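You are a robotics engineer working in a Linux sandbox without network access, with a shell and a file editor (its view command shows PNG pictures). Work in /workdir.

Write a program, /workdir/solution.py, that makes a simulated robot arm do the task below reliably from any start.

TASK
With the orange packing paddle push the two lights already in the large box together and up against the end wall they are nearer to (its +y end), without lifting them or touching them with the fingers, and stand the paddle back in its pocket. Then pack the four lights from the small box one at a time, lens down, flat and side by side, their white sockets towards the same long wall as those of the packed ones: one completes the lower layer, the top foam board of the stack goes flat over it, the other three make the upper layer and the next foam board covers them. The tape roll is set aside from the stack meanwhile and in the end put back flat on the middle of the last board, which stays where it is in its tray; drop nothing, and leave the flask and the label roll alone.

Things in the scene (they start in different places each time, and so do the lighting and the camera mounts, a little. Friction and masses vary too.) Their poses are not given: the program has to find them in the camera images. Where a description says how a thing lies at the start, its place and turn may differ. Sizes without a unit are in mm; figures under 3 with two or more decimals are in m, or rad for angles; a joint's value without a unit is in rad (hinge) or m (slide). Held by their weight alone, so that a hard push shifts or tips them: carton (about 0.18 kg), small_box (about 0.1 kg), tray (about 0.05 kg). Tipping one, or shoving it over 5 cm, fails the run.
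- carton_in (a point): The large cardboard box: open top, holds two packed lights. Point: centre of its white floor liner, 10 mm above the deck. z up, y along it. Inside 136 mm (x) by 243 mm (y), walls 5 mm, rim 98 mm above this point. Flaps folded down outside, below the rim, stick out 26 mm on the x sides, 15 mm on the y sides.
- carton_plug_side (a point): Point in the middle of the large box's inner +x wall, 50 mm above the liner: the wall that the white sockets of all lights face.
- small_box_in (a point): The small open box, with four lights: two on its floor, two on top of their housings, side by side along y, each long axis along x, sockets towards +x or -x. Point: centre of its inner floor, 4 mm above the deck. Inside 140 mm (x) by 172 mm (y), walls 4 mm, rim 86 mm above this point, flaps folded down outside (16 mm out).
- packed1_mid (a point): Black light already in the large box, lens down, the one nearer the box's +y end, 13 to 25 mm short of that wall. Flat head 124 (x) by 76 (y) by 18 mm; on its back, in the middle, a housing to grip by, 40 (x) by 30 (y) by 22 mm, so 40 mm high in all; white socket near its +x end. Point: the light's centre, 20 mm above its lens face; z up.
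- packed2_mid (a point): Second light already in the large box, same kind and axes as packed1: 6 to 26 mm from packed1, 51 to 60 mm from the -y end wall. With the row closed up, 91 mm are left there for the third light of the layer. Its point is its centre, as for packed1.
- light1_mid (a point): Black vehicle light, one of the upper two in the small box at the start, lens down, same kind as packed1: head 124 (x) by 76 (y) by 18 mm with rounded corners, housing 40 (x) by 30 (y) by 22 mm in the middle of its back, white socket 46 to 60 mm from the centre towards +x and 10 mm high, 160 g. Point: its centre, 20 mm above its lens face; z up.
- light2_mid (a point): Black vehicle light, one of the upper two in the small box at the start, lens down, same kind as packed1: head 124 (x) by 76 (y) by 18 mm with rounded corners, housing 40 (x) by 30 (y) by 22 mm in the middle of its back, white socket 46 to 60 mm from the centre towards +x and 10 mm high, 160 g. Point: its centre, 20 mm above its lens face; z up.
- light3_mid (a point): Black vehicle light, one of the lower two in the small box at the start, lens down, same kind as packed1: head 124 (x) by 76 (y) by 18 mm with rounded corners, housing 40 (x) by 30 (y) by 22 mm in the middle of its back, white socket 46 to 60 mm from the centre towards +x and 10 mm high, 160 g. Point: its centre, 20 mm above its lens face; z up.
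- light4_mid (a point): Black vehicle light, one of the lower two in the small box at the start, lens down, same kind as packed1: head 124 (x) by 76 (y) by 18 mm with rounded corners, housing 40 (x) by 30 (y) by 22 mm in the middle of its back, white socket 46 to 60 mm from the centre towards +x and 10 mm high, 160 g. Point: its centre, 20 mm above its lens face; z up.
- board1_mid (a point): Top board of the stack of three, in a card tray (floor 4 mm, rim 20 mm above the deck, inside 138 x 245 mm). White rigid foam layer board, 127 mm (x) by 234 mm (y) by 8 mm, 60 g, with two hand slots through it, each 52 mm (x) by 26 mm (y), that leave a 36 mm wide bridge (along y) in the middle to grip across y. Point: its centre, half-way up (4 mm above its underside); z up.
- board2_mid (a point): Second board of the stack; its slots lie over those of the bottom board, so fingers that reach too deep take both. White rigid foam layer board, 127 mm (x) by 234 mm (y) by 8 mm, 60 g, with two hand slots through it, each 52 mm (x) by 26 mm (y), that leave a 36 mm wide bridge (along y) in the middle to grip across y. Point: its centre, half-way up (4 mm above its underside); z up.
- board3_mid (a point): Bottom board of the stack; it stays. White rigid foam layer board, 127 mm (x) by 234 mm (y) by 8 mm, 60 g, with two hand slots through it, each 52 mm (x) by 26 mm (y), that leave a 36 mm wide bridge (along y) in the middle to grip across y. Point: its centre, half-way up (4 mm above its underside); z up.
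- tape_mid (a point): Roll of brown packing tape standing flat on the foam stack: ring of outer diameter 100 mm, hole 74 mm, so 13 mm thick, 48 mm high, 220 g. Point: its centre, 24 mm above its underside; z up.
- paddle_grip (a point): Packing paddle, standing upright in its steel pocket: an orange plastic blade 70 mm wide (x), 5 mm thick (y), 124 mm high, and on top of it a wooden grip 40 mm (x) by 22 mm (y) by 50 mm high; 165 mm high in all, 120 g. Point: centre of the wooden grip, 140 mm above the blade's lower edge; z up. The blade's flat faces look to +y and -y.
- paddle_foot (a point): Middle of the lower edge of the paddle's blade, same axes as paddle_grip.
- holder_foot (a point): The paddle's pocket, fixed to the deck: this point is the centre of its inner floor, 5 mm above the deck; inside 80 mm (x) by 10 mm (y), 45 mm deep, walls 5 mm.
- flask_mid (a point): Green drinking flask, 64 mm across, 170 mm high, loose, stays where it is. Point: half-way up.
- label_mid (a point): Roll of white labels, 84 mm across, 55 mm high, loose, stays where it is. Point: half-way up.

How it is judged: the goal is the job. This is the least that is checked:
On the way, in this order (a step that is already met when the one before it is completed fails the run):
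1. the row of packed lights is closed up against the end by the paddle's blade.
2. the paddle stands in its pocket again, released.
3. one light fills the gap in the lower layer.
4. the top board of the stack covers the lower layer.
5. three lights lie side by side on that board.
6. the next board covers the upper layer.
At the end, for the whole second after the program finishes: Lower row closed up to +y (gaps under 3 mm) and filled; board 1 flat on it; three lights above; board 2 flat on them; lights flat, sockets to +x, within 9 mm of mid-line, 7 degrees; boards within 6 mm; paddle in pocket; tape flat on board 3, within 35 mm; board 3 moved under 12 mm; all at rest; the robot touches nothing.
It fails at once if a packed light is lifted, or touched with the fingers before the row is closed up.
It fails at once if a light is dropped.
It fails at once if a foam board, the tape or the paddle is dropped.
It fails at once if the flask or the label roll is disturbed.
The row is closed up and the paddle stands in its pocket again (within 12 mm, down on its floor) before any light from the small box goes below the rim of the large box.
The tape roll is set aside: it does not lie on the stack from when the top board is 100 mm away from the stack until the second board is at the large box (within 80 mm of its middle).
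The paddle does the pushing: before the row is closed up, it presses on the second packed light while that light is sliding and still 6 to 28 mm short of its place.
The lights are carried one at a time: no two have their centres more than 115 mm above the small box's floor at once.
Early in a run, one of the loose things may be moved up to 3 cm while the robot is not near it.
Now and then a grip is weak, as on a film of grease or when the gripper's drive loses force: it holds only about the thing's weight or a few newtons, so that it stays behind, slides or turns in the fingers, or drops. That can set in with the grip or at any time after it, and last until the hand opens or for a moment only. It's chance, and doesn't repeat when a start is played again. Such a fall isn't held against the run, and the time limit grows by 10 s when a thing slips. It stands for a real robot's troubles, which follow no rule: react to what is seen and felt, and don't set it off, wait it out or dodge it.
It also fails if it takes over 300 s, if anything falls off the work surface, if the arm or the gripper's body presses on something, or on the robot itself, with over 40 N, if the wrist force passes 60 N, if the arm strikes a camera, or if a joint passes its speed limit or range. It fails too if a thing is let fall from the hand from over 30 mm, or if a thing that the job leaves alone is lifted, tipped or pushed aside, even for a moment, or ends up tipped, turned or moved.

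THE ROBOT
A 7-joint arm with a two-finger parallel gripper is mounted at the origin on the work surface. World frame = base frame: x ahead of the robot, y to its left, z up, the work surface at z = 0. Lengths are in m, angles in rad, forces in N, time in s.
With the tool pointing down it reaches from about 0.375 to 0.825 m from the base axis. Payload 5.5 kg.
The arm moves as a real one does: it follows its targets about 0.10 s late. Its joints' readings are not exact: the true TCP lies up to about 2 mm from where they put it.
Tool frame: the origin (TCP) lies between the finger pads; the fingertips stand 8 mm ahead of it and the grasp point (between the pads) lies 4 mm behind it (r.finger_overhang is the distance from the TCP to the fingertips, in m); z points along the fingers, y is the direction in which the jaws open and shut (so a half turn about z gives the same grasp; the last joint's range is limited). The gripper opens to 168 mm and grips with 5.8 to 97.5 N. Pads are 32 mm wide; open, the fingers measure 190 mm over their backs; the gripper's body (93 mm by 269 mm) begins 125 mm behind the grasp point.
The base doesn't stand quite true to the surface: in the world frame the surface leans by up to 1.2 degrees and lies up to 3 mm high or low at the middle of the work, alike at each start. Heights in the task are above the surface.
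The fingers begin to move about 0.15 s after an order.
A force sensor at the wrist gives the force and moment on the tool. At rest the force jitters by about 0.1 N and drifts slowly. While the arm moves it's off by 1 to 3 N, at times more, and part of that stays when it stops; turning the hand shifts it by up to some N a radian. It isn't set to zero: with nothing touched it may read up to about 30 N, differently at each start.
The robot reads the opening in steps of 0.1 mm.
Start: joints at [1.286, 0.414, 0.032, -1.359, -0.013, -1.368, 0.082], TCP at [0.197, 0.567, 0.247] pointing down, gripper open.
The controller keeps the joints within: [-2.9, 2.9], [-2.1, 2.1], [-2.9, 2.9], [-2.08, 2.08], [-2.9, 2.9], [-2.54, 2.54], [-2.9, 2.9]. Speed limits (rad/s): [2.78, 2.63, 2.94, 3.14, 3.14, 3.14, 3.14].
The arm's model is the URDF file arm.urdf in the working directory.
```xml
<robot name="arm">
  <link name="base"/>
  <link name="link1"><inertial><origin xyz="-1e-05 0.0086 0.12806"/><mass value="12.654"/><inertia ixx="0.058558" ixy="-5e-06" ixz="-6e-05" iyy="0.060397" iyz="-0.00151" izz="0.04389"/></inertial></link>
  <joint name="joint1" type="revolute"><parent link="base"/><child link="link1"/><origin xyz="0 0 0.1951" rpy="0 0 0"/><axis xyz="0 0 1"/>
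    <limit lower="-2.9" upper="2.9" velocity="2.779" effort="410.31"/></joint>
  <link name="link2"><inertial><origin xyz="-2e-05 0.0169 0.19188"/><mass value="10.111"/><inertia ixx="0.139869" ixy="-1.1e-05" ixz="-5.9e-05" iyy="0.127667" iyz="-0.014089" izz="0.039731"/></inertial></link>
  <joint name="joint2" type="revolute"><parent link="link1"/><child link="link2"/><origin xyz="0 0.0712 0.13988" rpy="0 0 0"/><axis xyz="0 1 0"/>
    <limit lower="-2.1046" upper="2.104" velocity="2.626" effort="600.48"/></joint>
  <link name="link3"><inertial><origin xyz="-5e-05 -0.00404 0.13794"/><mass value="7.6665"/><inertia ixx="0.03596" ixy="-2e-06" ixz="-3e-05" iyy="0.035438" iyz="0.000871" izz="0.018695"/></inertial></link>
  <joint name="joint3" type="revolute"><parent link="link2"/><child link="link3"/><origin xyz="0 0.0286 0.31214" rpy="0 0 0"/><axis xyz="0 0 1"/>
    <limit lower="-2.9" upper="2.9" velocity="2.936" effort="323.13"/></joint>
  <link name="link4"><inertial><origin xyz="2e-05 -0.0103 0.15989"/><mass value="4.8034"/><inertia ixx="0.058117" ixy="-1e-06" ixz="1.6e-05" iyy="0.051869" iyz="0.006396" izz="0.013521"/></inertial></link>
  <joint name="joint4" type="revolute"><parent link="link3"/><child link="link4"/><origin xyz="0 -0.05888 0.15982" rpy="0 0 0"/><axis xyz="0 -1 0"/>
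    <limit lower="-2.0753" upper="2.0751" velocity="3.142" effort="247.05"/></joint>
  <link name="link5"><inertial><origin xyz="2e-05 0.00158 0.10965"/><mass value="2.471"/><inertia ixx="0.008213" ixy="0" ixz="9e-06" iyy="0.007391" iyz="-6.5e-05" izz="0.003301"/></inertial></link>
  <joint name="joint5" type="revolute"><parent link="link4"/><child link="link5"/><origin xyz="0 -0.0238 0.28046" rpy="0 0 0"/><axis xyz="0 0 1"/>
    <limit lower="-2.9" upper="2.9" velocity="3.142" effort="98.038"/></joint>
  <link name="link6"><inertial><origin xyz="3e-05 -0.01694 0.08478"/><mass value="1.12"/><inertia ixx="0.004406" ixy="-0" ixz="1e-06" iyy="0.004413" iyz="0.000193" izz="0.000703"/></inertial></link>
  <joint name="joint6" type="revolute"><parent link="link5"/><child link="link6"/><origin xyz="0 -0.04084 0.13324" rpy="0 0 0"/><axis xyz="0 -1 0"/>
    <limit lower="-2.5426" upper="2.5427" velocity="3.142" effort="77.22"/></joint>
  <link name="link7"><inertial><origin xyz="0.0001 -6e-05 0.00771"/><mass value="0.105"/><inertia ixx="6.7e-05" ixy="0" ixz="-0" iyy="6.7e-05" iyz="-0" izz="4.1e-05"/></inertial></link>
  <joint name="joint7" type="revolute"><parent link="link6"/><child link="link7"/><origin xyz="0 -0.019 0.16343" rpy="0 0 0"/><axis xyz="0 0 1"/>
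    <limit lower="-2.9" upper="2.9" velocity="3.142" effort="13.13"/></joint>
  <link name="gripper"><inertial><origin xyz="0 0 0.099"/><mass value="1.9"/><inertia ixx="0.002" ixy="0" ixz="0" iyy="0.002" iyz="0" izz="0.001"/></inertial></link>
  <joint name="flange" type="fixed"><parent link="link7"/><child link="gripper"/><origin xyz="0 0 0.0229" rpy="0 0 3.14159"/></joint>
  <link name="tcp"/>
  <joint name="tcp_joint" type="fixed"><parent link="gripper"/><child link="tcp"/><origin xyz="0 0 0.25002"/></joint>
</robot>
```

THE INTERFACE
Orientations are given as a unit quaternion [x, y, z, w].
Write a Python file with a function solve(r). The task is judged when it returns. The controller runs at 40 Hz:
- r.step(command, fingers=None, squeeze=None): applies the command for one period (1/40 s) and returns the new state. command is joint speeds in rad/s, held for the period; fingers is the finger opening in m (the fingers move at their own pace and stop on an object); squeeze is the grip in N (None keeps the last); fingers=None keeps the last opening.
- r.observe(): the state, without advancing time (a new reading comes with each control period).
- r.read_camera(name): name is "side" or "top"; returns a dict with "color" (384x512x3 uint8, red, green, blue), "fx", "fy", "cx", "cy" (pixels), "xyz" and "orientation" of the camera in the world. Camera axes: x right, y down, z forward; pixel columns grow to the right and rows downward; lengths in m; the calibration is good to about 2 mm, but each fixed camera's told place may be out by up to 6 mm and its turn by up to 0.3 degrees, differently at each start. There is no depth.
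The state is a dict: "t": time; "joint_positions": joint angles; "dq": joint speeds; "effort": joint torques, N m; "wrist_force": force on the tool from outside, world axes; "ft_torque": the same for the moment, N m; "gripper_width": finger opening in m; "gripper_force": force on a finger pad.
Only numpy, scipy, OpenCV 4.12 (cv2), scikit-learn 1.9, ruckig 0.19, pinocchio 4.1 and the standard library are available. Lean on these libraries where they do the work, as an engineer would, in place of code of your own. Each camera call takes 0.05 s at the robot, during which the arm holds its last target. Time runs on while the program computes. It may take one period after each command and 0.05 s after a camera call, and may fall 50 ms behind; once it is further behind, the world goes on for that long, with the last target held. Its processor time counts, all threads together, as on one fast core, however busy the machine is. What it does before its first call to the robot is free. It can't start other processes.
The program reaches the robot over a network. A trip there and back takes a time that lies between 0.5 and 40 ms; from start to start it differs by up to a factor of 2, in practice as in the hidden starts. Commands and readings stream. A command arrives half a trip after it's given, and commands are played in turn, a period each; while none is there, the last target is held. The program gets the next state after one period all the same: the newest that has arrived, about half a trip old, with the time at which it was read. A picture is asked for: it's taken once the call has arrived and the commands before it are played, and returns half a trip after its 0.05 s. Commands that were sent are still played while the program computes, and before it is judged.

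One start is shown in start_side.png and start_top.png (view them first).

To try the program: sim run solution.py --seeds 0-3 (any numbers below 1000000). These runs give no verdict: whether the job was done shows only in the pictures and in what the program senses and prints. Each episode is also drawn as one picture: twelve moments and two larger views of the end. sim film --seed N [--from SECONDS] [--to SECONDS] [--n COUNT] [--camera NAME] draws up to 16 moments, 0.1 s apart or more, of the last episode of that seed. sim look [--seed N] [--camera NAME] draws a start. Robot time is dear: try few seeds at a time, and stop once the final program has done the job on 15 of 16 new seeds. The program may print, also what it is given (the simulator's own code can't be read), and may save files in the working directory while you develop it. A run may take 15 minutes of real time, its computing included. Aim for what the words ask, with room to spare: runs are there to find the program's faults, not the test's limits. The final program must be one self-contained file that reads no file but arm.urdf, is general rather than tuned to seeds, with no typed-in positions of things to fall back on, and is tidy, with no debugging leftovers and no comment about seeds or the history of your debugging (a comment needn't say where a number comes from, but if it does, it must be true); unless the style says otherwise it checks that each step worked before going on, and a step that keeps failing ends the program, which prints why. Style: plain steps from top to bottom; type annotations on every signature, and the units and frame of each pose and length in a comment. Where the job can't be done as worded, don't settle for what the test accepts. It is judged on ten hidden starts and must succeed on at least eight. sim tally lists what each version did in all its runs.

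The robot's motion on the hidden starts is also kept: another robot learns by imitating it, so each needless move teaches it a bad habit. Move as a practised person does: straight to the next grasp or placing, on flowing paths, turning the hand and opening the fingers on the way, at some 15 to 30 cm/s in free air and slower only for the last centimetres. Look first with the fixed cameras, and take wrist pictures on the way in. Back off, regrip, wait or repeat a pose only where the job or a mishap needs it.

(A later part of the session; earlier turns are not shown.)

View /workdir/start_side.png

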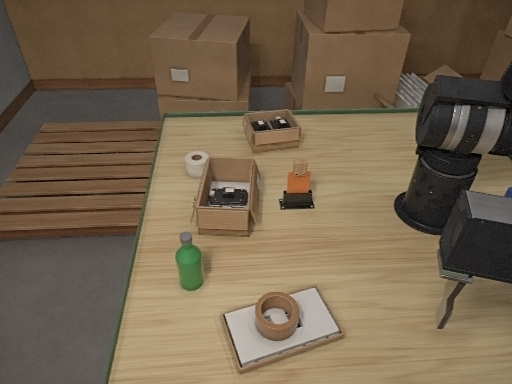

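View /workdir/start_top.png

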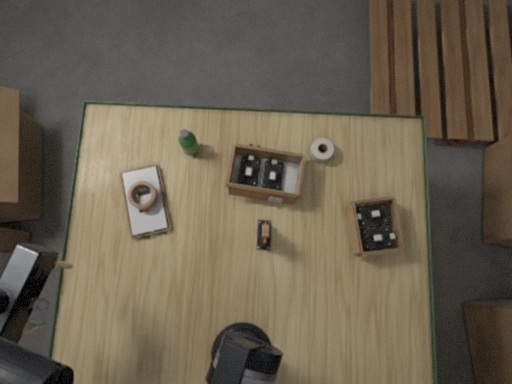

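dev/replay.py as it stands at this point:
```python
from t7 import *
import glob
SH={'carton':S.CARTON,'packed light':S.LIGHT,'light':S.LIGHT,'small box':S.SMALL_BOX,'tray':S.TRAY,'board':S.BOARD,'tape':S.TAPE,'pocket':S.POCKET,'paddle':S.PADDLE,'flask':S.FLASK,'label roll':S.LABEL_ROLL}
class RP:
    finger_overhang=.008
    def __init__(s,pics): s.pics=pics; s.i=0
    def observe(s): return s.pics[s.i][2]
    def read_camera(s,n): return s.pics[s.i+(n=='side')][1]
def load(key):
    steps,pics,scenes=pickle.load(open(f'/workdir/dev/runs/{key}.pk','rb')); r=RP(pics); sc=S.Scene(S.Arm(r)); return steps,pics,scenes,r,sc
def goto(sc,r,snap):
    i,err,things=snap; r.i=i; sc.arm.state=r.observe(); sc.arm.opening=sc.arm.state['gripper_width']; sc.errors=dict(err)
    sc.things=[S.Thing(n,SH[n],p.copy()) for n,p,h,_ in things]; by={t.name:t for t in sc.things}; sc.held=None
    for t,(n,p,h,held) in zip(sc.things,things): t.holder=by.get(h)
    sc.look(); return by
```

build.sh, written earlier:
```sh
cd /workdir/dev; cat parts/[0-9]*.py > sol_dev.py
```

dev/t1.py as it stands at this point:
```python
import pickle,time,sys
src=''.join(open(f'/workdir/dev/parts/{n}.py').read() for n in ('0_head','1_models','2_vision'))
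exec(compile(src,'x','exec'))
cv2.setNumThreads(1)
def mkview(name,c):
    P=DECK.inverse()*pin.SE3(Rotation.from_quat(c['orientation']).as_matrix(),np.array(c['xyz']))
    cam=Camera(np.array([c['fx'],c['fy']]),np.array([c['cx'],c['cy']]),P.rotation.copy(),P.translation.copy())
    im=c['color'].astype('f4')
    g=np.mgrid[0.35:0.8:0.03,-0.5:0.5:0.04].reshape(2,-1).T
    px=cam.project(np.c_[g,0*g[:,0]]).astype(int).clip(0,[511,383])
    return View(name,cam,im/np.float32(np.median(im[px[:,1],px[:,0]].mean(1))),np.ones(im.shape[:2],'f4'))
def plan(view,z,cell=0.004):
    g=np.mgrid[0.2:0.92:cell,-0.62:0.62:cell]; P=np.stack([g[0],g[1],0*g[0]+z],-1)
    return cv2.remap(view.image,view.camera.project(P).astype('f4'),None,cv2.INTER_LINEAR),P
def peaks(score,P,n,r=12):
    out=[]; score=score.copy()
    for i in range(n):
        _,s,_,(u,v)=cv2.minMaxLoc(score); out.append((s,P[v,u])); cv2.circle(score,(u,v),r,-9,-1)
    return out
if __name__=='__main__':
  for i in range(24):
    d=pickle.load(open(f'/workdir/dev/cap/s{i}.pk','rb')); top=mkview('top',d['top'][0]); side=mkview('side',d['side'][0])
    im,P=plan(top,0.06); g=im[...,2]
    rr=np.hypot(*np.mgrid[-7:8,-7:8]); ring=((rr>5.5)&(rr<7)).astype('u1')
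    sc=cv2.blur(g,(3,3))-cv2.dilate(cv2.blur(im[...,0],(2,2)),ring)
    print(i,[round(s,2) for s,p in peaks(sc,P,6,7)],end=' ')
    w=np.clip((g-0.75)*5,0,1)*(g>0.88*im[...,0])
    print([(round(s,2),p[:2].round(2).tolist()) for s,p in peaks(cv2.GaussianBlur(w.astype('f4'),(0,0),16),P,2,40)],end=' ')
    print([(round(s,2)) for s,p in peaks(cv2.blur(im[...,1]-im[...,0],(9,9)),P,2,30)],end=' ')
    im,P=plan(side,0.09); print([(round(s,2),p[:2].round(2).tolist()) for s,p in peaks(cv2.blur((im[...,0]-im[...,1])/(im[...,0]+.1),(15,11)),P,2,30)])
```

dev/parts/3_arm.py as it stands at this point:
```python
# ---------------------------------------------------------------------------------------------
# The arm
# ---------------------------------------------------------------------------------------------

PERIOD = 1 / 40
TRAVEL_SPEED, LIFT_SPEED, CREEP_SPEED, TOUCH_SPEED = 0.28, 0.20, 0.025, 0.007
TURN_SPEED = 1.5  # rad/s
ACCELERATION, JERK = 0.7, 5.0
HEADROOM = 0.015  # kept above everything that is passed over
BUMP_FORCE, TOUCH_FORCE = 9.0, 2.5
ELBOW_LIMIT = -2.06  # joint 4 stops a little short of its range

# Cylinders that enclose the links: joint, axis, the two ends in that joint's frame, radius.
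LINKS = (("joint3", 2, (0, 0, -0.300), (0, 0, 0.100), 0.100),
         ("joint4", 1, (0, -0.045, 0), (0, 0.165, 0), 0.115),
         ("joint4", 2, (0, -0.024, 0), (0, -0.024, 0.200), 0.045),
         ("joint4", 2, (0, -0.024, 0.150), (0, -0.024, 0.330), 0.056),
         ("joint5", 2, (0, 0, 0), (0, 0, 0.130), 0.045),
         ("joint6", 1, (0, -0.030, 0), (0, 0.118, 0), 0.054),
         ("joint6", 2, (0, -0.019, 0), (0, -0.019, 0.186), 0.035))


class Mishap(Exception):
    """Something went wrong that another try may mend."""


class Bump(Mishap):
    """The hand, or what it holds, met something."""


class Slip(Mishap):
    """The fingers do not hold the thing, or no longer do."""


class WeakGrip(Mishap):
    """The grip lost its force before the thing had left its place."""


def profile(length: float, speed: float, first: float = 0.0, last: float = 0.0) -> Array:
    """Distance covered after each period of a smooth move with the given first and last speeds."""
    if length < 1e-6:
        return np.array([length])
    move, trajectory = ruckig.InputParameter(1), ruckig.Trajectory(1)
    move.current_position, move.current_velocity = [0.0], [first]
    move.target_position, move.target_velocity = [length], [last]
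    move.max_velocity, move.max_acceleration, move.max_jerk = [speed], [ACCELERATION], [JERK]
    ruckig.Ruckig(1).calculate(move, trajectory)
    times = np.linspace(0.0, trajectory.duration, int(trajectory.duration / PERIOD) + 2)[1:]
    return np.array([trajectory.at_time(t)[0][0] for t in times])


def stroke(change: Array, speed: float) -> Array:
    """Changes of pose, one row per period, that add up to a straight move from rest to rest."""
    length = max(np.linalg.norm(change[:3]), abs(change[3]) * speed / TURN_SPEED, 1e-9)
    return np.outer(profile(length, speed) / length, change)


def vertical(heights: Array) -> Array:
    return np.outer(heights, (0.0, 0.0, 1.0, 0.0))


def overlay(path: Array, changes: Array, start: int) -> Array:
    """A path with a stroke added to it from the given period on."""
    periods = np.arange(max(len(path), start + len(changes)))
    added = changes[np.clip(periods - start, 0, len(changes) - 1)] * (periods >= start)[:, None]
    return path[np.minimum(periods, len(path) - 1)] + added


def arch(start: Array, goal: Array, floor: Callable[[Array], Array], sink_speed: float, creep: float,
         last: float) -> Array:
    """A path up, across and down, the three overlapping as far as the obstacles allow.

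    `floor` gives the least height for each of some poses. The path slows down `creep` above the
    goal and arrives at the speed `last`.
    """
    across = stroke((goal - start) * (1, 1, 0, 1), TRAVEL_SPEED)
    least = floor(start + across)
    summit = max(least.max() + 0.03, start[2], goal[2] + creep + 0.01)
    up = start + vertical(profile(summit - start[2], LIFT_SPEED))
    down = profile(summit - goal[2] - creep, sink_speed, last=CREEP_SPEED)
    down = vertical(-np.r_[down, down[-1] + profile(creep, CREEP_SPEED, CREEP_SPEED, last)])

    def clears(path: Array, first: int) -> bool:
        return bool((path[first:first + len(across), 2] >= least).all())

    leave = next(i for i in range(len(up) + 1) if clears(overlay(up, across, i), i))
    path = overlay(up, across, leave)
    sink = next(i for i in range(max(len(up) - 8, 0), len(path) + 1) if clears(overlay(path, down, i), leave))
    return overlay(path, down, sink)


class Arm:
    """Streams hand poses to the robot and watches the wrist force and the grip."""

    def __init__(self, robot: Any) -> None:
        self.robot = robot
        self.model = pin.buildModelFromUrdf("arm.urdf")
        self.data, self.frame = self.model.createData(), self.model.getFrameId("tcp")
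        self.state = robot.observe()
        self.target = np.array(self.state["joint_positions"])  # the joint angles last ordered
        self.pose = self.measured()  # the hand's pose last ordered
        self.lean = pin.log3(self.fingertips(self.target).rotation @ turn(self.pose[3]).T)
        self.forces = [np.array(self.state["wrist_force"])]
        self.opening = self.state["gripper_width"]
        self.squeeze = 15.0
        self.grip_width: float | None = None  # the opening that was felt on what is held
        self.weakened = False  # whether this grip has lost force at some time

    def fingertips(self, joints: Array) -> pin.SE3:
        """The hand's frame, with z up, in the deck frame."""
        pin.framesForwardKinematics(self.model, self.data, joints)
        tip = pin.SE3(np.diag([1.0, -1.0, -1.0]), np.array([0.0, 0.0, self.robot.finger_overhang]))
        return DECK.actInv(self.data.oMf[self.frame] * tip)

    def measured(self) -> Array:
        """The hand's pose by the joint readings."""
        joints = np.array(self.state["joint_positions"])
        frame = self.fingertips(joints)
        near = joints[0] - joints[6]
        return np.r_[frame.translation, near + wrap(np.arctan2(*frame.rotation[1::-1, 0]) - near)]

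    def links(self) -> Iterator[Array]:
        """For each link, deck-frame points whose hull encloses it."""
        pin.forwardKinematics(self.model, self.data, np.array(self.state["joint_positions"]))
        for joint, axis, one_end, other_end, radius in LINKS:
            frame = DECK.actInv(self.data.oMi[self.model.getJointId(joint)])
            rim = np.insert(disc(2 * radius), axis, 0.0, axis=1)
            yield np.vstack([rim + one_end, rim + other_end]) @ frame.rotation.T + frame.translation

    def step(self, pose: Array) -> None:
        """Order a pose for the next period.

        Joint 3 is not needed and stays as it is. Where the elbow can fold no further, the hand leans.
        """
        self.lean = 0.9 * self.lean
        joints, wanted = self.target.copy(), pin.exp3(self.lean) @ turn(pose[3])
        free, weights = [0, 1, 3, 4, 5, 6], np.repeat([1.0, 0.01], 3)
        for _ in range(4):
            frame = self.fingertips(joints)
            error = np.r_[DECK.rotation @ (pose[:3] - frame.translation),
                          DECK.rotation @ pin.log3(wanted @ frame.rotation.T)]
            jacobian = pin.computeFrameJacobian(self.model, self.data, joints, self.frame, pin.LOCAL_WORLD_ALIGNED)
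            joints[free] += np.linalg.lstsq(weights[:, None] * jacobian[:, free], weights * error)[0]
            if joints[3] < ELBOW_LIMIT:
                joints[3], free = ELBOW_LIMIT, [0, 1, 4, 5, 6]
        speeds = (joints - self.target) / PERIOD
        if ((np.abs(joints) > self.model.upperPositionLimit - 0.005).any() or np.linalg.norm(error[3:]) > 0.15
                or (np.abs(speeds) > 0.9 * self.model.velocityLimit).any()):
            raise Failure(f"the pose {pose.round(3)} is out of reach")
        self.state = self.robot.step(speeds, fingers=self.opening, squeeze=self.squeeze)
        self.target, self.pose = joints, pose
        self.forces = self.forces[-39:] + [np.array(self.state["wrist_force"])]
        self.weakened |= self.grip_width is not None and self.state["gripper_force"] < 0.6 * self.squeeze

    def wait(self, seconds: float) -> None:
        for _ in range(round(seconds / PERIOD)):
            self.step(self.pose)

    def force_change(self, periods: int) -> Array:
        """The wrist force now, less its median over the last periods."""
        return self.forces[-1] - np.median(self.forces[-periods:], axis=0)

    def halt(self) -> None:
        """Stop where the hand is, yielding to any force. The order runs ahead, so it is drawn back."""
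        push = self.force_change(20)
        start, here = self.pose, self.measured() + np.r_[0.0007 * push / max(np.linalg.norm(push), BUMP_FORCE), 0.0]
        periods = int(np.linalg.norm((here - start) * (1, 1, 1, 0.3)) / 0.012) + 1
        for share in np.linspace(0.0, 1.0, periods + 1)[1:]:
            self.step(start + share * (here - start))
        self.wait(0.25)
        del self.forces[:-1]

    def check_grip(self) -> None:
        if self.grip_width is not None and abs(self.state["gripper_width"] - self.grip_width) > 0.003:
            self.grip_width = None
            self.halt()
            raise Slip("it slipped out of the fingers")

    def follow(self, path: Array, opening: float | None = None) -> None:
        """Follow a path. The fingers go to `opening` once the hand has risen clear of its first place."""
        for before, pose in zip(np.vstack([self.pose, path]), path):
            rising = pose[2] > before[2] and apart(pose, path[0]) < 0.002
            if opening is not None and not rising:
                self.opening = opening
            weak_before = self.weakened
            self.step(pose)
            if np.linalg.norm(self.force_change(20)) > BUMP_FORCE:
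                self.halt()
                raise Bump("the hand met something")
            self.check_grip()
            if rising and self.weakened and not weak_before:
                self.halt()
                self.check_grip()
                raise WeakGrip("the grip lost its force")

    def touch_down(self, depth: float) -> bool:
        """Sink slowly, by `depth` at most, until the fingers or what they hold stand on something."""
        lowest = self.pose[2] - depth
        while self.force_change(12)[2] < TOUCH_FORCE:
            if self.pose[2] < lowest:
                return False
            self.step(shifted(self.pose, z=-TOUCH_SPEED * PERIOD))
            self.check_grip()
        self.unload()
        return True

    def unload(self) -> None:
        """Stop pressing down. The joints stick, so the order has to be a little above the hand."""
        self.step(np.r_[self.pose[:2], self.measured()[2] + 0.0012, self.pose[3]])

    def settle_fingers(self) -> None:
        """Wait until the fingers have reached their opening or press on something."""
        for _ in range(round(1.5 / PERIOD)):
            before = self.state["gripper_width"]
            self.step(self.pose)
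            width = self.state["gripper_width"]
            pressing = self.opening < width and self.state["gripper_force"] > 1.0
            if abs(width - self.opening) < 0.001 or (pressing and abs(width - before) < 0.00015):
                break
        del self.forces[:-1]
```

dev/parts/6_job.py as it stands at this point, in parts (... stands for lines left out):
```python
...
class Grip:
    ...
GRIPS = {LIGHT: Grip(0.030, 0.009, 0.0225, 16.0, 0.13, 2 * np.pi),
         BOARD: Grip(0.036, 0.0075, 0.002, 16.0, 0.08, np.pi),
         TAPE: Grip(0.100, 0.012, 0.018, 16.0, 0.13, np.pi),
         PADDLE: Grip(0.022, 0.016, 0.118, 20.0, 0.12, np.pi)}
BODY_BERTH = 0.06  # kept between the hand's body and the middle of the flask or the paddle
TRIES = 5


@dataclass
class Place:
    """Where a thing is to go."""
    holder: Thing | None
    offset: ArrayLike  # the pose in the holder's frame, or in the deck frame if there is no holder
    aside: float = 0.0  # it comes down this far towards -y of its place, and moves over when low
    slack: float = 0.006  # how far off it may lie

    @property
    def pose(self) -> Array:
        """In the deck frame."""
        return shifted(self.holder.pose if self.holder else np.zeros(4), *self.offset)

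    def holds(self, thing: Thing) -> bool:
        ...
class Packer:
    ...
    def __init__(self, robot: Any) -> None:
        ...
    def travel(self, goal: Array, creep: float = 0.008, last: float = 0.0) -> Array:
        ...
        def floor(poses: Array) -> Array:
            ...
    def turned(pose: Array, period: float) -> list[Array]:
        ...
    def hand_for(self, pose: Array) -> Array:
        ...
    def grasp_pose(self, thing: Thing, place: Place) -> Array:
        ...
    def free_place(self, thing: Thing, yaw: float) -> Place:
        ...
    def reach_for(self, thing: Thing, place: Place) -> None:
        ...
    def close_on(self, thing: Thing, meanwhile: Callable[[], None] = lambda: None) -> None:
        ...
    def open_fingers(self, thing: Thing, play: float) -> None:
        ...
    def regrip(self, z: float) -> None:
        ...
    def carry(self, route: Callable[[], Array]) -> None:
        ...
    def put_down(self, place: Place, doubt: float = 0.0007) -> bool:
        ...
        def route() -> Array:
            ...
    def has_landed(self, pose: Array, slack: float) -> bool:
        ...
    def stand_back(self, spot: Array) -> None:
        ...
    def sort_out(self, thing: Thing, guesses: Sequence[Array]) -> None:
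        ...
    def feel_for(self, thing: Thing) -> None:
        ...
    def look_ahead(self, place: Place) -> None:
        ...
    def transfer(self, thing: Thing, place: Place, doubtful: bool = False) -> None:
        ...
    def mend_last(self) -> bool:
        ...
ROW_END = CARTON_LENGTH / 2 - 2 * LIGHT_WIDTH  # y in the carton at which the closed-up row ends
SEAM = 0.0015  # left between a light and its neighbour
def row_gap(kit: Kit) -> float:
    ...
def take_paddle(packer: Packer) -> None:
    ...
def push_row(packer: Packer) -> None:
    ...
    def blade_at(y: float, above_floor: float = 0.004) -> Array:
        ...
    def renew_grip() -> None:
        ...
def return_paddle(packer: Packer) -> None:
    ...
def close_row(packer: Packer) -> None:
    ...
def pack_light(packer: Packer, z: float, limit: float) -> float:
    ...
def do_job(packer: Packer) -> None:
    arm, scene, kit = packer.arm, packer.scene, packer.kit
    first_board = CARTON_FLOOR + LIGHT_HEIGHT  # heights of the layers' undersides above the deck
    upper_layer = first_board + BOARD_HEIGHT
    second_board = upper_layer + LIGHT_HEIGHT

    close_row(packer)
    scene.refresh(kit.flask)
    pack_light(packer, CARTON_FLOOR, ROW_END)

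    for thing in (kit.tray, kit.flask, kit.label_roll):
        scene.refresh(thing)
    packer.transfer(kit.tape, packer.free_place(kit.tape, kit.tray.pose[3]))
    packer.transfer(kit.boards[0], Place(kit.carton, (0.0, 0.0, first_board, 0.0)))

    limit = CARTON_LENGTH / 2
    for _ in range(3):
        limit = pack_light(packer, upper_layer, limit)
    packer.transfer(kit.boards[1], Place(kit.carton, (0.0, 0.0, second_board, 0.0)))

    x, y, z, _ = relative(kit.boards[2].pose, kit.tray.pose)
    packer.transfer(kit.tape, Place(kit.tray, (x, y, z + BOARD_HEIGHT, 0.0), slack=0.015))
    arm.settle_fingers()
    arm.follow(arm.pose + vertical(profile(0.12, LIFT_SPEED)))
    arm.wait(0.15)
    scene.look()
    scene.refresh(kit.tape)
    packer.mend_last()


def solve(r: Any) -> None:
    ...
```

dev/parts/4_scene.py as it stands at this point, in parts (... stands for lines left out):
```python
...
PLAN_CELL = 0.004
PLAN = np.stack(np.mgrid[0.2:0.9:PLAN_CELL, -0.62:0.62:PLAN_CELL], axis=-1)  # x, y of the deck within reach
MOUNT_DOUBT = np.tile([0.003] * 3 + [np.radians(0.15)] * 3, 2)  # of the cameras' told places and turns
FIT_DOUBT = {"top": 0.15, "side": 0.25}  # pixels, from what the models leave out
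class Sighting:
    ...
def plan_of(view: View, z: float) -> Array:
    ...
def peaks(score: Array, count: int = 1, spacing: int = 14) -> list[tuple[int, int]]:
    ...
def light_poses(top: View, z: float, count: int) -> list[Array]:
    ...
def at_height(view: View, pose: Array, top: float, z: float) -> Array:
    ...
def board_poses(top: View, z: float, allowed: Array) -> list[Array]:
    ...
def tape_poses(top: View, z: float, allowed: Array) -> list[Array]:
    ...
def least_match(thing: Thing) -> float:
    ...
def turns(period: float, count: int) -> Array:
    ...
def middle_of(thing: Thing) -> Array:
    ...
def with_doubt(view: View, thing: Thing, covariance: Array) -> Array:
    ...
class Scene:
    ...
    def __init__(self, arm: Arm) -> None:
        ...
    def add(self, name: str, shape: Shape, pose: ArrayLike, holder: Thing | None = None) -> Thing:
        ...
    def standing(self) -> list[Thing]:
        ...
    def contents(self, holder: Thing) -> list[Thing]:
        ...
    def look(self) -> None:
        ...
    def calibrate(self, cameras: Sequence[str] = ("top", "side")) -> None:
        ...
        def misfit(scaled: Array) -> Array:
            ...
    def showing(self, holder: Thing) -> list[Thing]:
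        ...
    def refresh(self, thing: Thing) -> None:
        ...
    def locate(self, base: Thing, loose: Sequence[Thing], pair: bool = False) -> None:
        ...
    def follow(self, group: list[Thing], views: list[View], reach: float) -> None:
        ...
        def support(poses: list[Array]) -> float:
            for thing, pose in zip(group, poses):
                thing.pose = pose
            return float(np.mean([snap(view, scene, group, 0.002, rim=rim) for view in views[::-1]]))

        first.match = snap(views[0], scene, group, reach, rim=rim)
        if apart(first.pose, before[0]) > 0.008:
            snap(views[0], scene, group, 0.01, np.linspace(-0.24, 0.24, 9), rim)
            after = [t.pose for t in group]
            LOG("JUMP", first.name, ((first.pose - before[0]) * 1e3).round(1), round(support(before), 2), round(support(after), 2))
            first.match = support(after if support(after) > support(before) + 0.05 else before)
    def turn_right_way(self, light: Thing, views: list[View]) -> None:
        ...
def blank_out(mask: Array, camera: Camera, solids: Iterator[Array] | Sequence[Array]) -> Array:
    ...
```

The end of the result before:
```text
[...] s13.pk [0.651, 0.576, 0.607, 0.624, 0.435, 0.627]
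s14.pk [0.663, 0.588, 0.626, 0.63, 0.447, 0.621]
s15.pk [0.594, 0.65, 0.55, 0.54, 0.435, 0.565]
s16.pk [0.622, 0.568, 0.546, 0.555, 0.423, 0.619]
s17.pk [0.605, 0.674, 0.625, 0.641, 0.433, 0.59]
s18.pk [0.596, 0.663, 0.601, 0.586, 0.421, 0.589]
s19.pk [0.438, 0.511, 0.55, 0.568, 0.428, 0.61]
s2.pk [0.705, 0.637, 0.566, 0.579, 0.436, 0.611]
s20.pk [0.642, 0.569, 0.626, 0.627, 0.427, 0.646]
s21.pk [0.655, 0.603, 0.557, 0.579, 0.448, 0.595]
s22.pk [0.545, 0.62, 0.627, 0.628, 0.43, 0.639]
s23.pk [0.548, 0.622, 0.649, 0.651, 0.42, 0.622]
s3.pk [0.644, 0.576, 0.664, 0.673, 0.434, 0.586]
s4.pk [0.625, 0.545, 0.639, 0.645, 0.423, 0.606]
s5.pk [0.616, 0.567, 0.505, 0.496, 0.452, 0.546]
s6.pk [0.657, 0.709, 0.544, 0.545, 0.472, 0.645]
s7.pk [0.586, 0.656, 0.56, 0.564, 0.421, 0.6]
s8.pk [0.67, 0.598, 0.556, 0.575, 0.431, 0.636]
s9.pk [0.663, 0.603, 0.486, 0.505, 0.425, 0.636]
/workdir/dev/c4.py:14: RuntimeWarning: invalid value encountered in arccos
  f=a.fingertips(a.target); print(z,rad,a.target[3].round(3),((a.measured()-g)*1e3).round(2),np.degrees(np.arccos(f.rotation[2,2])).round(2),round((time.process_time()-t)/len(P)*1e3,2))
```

```bash
cd /workdir/dev; export OMP_NUM_THREADS=1; cat > ed.py <<'E'
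def sub(f,a,b,n=1):
    f='/workdir/dev/parts/'+f; s=open(f).read(); assert s.count(a)>=1,(f,a); open(f,'w').write(s.replace(a,b) if n==0 else s.replace(a,b,n))
E
python3 - <<'E'
from ed import sub
r='3_arm.py'
sub(r,'np.r_[0.0007 * push','np.r_[STICTION * push')
sub(r,'''        """Stop pressing down. The joints stick, so the order has to be a little above the hand."""
        self.step(np.r_[self.pose[:2], self.measured()[2] + 0.0012, self.pose[3]])

''','''@@''')
sub(r,'''    def unload(self) -> None:
@@''','')
sub(r,'''        self.unload()
''','''        self.step(np.r_[self.pose[:2], self.measured()[2] + STICTION, self.pose[3]])
''')
sub(r,'''ELBOW_LIMIT =''','''STICTION = 0.0012  # the joints stick: to ease a contact, the hand is ordered this far away from it
ELBOW_LIMIT =''')
j='6_job.py'
sub(j,'''    holder: Thing | None
    offset: ArrayLike  # the pose in the holder's frame, or in the deck frame if there is no holder
''','''    base: Thing | None
    offset: ArrayLike  # the pose in the frame of the base, or in the deck frame if there is none
''')
sub(j,'''shifted(self.holder.pose if self.holder else np.zeros(4), *self.offset)
''','''shifted(self.base.pose if self.base else np.zeros(4), *self.offset)

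    @property
    def holder(self) -> Thing | None:
        return self.base and (self.base.holder or self.base)
''')
sub(j,'''    x, y, z, _ = relative(kit.boards[2].pose, kit.tray.pose)
    packer.transfer(kit.tape, Place(kit.tray, (x, y, z + BOARD_HEIGHT, 0.0), slack=0.015))
''','''    packer.transfer(kit.tape, Place(kit.boards[2], (0.0, 0.0, BOARD_HEIGHT, 0.0), slack=0.015))
''')
E
sh build.sh; cat > c5.py <<'E'
from replay import *
rng=np.random.default_rng(0); L=[]; S.LOG=lambda *a:L.append(a)
for key in (28773,26430,27308,30027,28053,26321,27469):
    steps,pics,scenes,r,sc=load(key); print(key)
    for k,snap in enumerate(scenes[:-1]):
        t=pics[snap[0]][2]['t']
        if t<1: continue
        for name in ('carton','small box','tray','tape','flask'):
            by=goto(sc,r,snap); th=by[name]; base=th.holder or th
            if any(h for n,p,_,h in snap[2] if n in('tape',)): continue
            L.clear(); sc.refresh(th); ref=th.pose.copy()
            if np.isnan(th.match): continue
            for a in L:
                if a[0]=='JUMP': print('  unasked',round(t,1),name,*a)
            if t>26: continue
            grp=[th]+sc.contents(th); rel=[S.relative(g.pose,th.pose) for g in grp]; a=rng.uniform(0,6.3); d=rng.uniform(.005,.031); dy=rng.uniform(-.15,.15)
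            p=th.pose+(d*np.cos(a),d*np.sin(a),0,dy)
            tgt=sc.showing(th)[0] if name in('tray','small box') else th; ref=tgt.pose.copy()
            for g,o in zip(grp,rel): g.pose=S.shifted(p,*o)
            L.clear(); sc.fresh.clear(); t0=time.process_time(); sc.refresh(th); e=(tgt.pose-ref)*(1e3,1e3,0,57.3*(name not in('tape','flask')))
            if np.abs(e).max()>1.5: print('  BAD',round(t,1),name,round(d*1e3),round(dy*57.3),e.round(1),round(time.process_time()-t0,2),[a[1:] for a in L if a[0]=='JUMP'],[a[2] for a in L if a[0]=='locate'])
E
python3 c5.py
```

```text
28773
  BAD 10.2 carton 27 1 [-1.2 47.6  0.   0.5] 0.28 [('carton', array([-13.6,  24.6,   0. ,   0. ]), 0.14, 0.2), ('packed light', array([   0.3,   15.3,    0. , -240. ]), 0.03, 0.16)] [{'top': [0.12, 0.0, 0.0], 'side': [0.9, 0.0, 0.82]}]
  unasked 14.2 flask JUMP flask [  7.7  -3.8   0.  240. ] 0.76 0.76
  unasked 18.5 carton JUMP light [-12.   22.2   0.    0. ] 0.01 0.13
  BAD 18.5 small box 27 5 [-0.1  0.8  0.   3.2] 0.1 [('small box', array([-20.2,  -7.1,   0. ,   0. ]), 0.31, 0.56)] [{'top': [0.18, 0.0, 0.21], 'side': [0.8, 0.35, 0.05]}]
  unasked 18.5 flask JUMP flask [  7.7  -3.8   0.  180. ] 0.76 0.76
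  unasked 23.4 flask JUMP flask [   7.7   -3.8    0.  -120. ] 0.77 0.77
  unasked 30.4 flask JUMP flask [   7.7   -3.8    0.  -120. ] 0.76 0.76
  unasked 33.0 carton JUMP carton [-11.1 -11.3   0.    0. ] 0.27 0.28
  unasked 33.0 carton JUMP board [-15.1  -0.4   0.  180. ] 0.17 0.2
  unasked 33.0 flask JUMP flask [   7.7   -3.8    0.  -120. ] 0.77 0.77
  unasked 38.7 small box JUMP light [  0.3 -14.6   0.    0. ] 0.6 0.87
  unasked 38.7 flask JUMP flask [   7.7   -3.8    0.  -120. ] 0.77 0.77
  unasked 42.4 tape JUMP tape [ -7.3  -8.    0.  120. ] 0.53 0.4
  unasked 42.4 flask JUMP flask [   7.7   -3.8    0.  -120. ] 0.75 0.75
  unasked 45.6 carton JUMP light [-25.8  -8.2   0.   60. ] 0.11 0.32
  unasked 45.6 small box JUMP small box [4.5 7.7 0.  0. ] 0.56 0.49
  unasked 45.6 small box JUMP light [ -7.2 -14.4   0.    0. ] 0.64 0.72
  unasked 45.6 flask JUMP flask [   7.7   -3.8    0.  -120. ] 0.76 0.76
  unasked 50.5 tape JUMP tape [-7.3 -8.   0.  60. ] 0.53 0.4
  unasked 50.5 flask JUMP flask [   7.7   -3.8    0.  -120. ] 0.76 0.76
  unasked 55.1 carton JUMP light [ -25.7  -11.5    0.  -240. ] -0.03 0.22
  unasked 55.1 tape JUMP tape [ -7.3  -8.    0.  120. ] 0.53 0.4
  unasked 55.1 flask JUMP flask [   7.7   -3.8    0.  -120. ] 0.76 0.76
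  unasked 60.0 tape JUMP tape [ -7.3  -8.    0.  120. ] 0.52 0.4
  unasked 60.0 flask JUMP flask [   7.7   -3.8    0.  -120. ] 0.77 0.77
  unasked 64.4 carton JUMP light [-26.2  10.3   0.   60. ] -0.0 0.27
  unasked 64.4 small box JUMP small box [ 5.1 15.7  0.   0. ] 0.22 0.32
  unasked 64.4 flask JUMP flask [   7.7   -3.8    0.  -120. ] 0.76 0.76
  unasked 69.3 small box JUMP small box [-0.3 14.5  0.   0. ] 0.22 0.28
  unasked 69.3 tape JUMP tape [-7.3 -8.   0.  60. ] 0.53 0.39
  unasked 69.3 flask JUMP flask [   7.7   -3.8    0.  -120. ] 0.77 0.77
  unasked 72.8 carton JUMP carton [-11.2  -7.6   0.    0. ] 0.33 0.33
  unasked 72.8 small box JUMP small box [-0.3 14.5  0.   0. ] 0.31 0.36
  unasked 72.8 flask JUMP flask [   7.7   -3.8    0.  -180. ] 0.77 0.77
  unasked 77.4 small box JUMP small box [-0.3 14.5  0.   0. ] 0.24 0.31
  unasked 77.4 tape JUMP tape [ -3.6  -7.7   0.  180. ] 0.52 0.41
  unasked 77.4 flask JUMP flask [   7.7   -3.8    0.  -180. ] 0.77 0.77
26430
  unasked 18.3 carton JUMP light [-28.9  24.3   0.  120. ] 0.06 0.33
  unasked 32.1 carton JUMP carton [26.7  2.   0.   0. ] 0.18 0.22
  unasked 32.1 tray JUMP board [ -2.6 -18.9   0.  180. ] 0.72 0.57
  unasked 40.0 carton JUMP light [ -20.1   16.5    0.  -240. ] 0.21 0.26
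  unasked 47.6 carton JUMP light [ -6.7 -12.8   0.  240. ] 0.27 0.37
  unasked 55.2 carton JUMP light [-12.6  17.4   0.  180. ] 0.13 0.32
  unasked 59.4 small box JUMP small box [-11.2  -0.4   0.    0. ] 0.6 0.58
  unasked 62.9 carton JUMP carton [15.   4.8  0.   0. ] 0.25 0.28
  unasked 62.9 carton JUMP board [  4.5 -10.5   0.    0. ] 0.24 0.27
  unasked 62.9 small box JUMP small box [-11.4   3.3   0.    0. ] 0.54 0.52
  unasked 67.5 small box JUMP small box [-11.4   3.3   0.    0. ] 0.59 0.55
27308
  BAD 10.0 carton 12 6 [-2.5 -0.   0.   4.8] 0.12 [] [{'top': [0.14, 0.08, 0.0], 'side': [0.91, 0.0, 0.71]}]
  unasked 17.8 carton JUMP light [-20.4  24.1   0.    0. ] 0.12 0.3
  unasked 22.8 flask JUMP flask [ 7.9  3.3  0.  60. ] 0.73 0.7
  unasked 30.0 flask JUMP flask [ 7.9  3.3  0.  60. ] 0.74 0.7
  unasked 32.9 carton JUMP carton [-4.3 -6.9  0.  60. ] 0.22 0.22
  unasked 32.9 carton JUMP board [ 13.5 -15.8   0.  120. ] 0.15 0.2
  unasked 32.9 tray JUMP tray [ -6.  -13.3   0.  -60. ] 0.85 0.9
  unasked 32.9 flask JUMP flask [   7.9    3.3    0.  -180. ] 0.74 0.7
  unasked 37.4 tape JUMP tape [  5.  -26.2   0.   60. ] 0.5 0.46
  unasked 37.4 flask JUMP flask [7.9 3.3 0.  0. ] 0.73 0.69
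  unasked 41.4 carton JUMP light [ -23.5  -19.5    0.  -240. ] 0.16 0.3
  unasked 41.4 tape JUMP tape [  1.4 -25.8   0.  120. ] 0.54 0.49
  unasked 41.4 flask JUMP flask [   7.9    3.3    0.  -180. ] 0.74 0.7
  unasked 45.8 tape JUMP tape [  5.  -26.2   0.  120. ] 0.51 0.5
  unasked 49.4 carton JUMP light [-14.8  -2.2   0.  -60. ] 0.21 0.26
  unasked 54.0 tape JUMP tape [  5.  -26.2   0.  120. ] 0.5 0.45
  unasked 54.0 flask JUMP flask [ 7.9  3.3  0.  60. ] 0.73 0.69
  unasked 58.0 carton JUMP light [-23.7  20.2   0.    0. ] 0.02 0.3
  unasked 58.0 small box JUMP small box [  -0.9  -49.6    0.  -240. ] 0.16 0.11
  unasked 58.0 tape JUMP tape [  1.4 -25.8   0.  120. ] 0.53 0.49
  unasked 58.0 flask JUMP flask [ 7.9  3.3  0.  60. ] 0.74 0.7
  unasked 63.1 tape JUMP tape [   1.7  -22.1    0.  -120. ] 0.5 0.44
  unasked 63.1 flask JUMP flask [ 7.9  3.3  0.  60. ] 0.73 0.69
  unasked 66.2 carton JUMP carton [-4.3 -6.9  0.  60. ] 0.26 0.27
  unasked 66.2 flask JUMP flask [ 7.9  3.3  0.  60. ] 0.74 0.7
  unasked 70.2 flask JUMP flask [ 7.9  3.3  0.  60. ] 0.73 0.69
  unasked 76.5 flask JUMP flask [ 7.9  3.3  0.  60. ] 0.74 0.7
Traceback (most recent call last):
  File "/workdir/dev/c5.py", line 9, in <module>
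    by=goto(sc,r,snap); th=by[name]; base=th.holder or th
                           ~~^^^^^^
KeyError: 'tape'
```

```bash
cd /workdir/dev; export OMP_NUM_THREADS=1; python3 - <<'E'
from ed import sub
sub('4_scene.py','''            first.match = support(after if support(after) > support(before) + 0.05 else before)''',
'''            first.match = support(after if support(after) > max(support(before) + 0.1, 0.4) else before)''')
E
sh build.sh; cat > c5.py <<'E'
from replay import *
rng=np.random.default_rng(0); L=[]; S.LOG=lambda *a:L.append(a); n=0
for key in (28773,26430,27308,30027,28053,26321,27469):
    steps,pics,scenes,r,sc=load(key); print(key)
    for k,names in ((1,['carton']),(3,['small box','carton']),(5,['tray','tape'])):
      snap=scenes[k]; t=pics[snap[0]][2]['t']
      for name in names*10:
            by=goto(sc,r,snap); th=by[name]
            tgt=sc.showing(th)[0] if name in('tray','small box') else th
            L.clear(); sc.refresh(th); ref=tgt.pose.copy()
            grp=[th]+sc.contents(th); rel=[S.relative(g.pose,th.pose) for g in grp]; a=rng.uniform(0,6.3); d=rng.uniform(.005,.031); dy=rng.uniform(-.15,.15)*(rng.random()<.5)
            p=th.pose+(d*np.cos(a),d*np.sin(a),0,dy)
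            for g,o in zip(grp,rel): g.pose=S.shifted(p,*o)
            L.clear(); sc.fresh.clear(); t0=time.process_time(); sc.refresh(th); e=(tgt.pose-ref)*(1e3,1e3,0,57.3*(name not in('tape','flask'))); n+=1
            if np.abs(e).max()>1.5: print('  BAD',round(t,1),name,round(d*1e3),round(dy*57.3),e.round(1),round(time.process_time()-t0,2),[a[1:] for a in L if a[0]=='JUMP'],[a[2] for a in L if a[0]=='locate'])
print(n)
E
python3 c5.py
```

```text
28773
26430
27308
30027
28053
  BAD 4.9 carton 15 0 [ 2.1 -0.4  0.  -0.2] 0.28 [('carton', array([-11.1,   7.4,   0. ,   0. ]), 0.7, 0.8)] [{'top': [0.72, 0.88, 0.74], 'side': [0.98, 0.11, 1.0]}]
  BAD 14.9 carton 13 6 [ 3.3 -0.6  0.   0.1] 0.28 [('carton', array([   0.2,   10.9,    0. , -120. ]), 0.72, 0.81), ('packed light', array([   7.7,    3.7,    0. , -120. ]), 0.83, 0.89)] [{'top': [0.68, 0.73, 0.73], 'side': [0.96, 0.0, 0.76]}]
26321
  BAD 17.0 small box 29 0 [ 0.6  3.8  0.  -3. ] 0.1 [('small box', array([  4. , -26.5,   0. , -60. ]), 0.54, 0.78)] [{'top': [0.18, 0.06, 0.08], 'side': [0.67, 0.27, 0.59]}]
  BAD 17.0 small box 30 0 [-22.7   0.3   0.    0.1] 0.1 [('light', array([24.2, -9.2,  0. ,  0. ]), 0.01, 0.81)] [{'top': [0.29, 0.42, 0.04], 'side': [0.63, 0.13, 0.57]}]
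  BAD 24.8 tray 5 7 [ 0.8 -5.   0.   4.2] 0.21 [] [{'top': [0.62, 0.44, 0.66], 'side': [1.03, 0.71, 0.9]}]
27469
  BAD 4.5 carton 15 3 [0.2 2.3 0.  0.1] 0.32 [('carton', array([  6.3, -15.4,   0. , -60. ]), 0.71, 0.8), ('packed light', array([ -4.1,  -3.3,   0. , -60. ]), 0.8, 0.76)] [{'top': [0.75, 0.51, 0.88], 'side': [0.97, 0.0, 0.97]}]
  BAD 23.7 tape 19 0 [-3.3 -5.6  0.  -0. ] 0.18 [] [{'top': [1.04, 0.77, 0.78], 'side': [1.08, 0.79, 0.87]}]
350
```

```bash
cd /workdir/dev; export OMP_NUM_THREADS=1; python3 - <<'E'
from ed import sub
sub('4_scene.py','''            first.match = support(after if support(after) > max(support(before) + 0.1, 0.4) else before)''',
'''            first.match = support(after if 1 - support(after) < min(0.8 * (1 - support(before)), 0.6) else before)''')
E
sh build.sh; echo "{'light':1,'board':0,'tape':0,'when':(.15,.65)}" > inject.txt; cd ..; sim run dev/wrap.py --seeds 7
```

```text
seed 7: ran (26.37 s, 2.33 s of it while the program computed)
  peaks (forces smoothed over 0.04 s; joint_speed as a share of its limit): {'wrist_N': 13.56, 'joint_speed': 0.29}
  printed:
    21.4 light: it slipped out of the fingers
    ^^^^^^^^
      File "/workdir/dev/sol_dev.py", line 1494, in transfer
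        self.reach_for(thing, place)
        ~~~~~~~~~~~~~~^^^^^^^^^^^^^^
      File "/workdir/dev/sol_dev.py", line 1329, in reach_for
        self.arm.follow(self.travel(self.grasp_pose(thing, place)), opening=grip.width + 2 * grip.play)
                                    ~~~~~~~~~~~~~~~^^^^^^^^^^^^^^
      File "/workdir/dev/sol_dev.py", line 1298, in grasp_pose
        pick, put = min(options, key=lambda o: abs(o[0][3] - self.arm.pose[3]) + abs(o[1][3] - o[0][3]) + 0.2 * abs(o[1][3]))
                    ~~~^^^^^^^^^^^^^^^^^^^^^^^^^^^^^^^^^^^^^^^^^^^^^^^^^^^^^^^^^^^^^^^^^^^^^^^^^^^^^^^^^^^^^^^^^^^^^^^^^^^^^^
    ValueError: min() iterable argument is empty
    
    key 25987 t 25.0667
seed 7 drawn, picture: /workdir/pics/film_43_7.png
1 run
```

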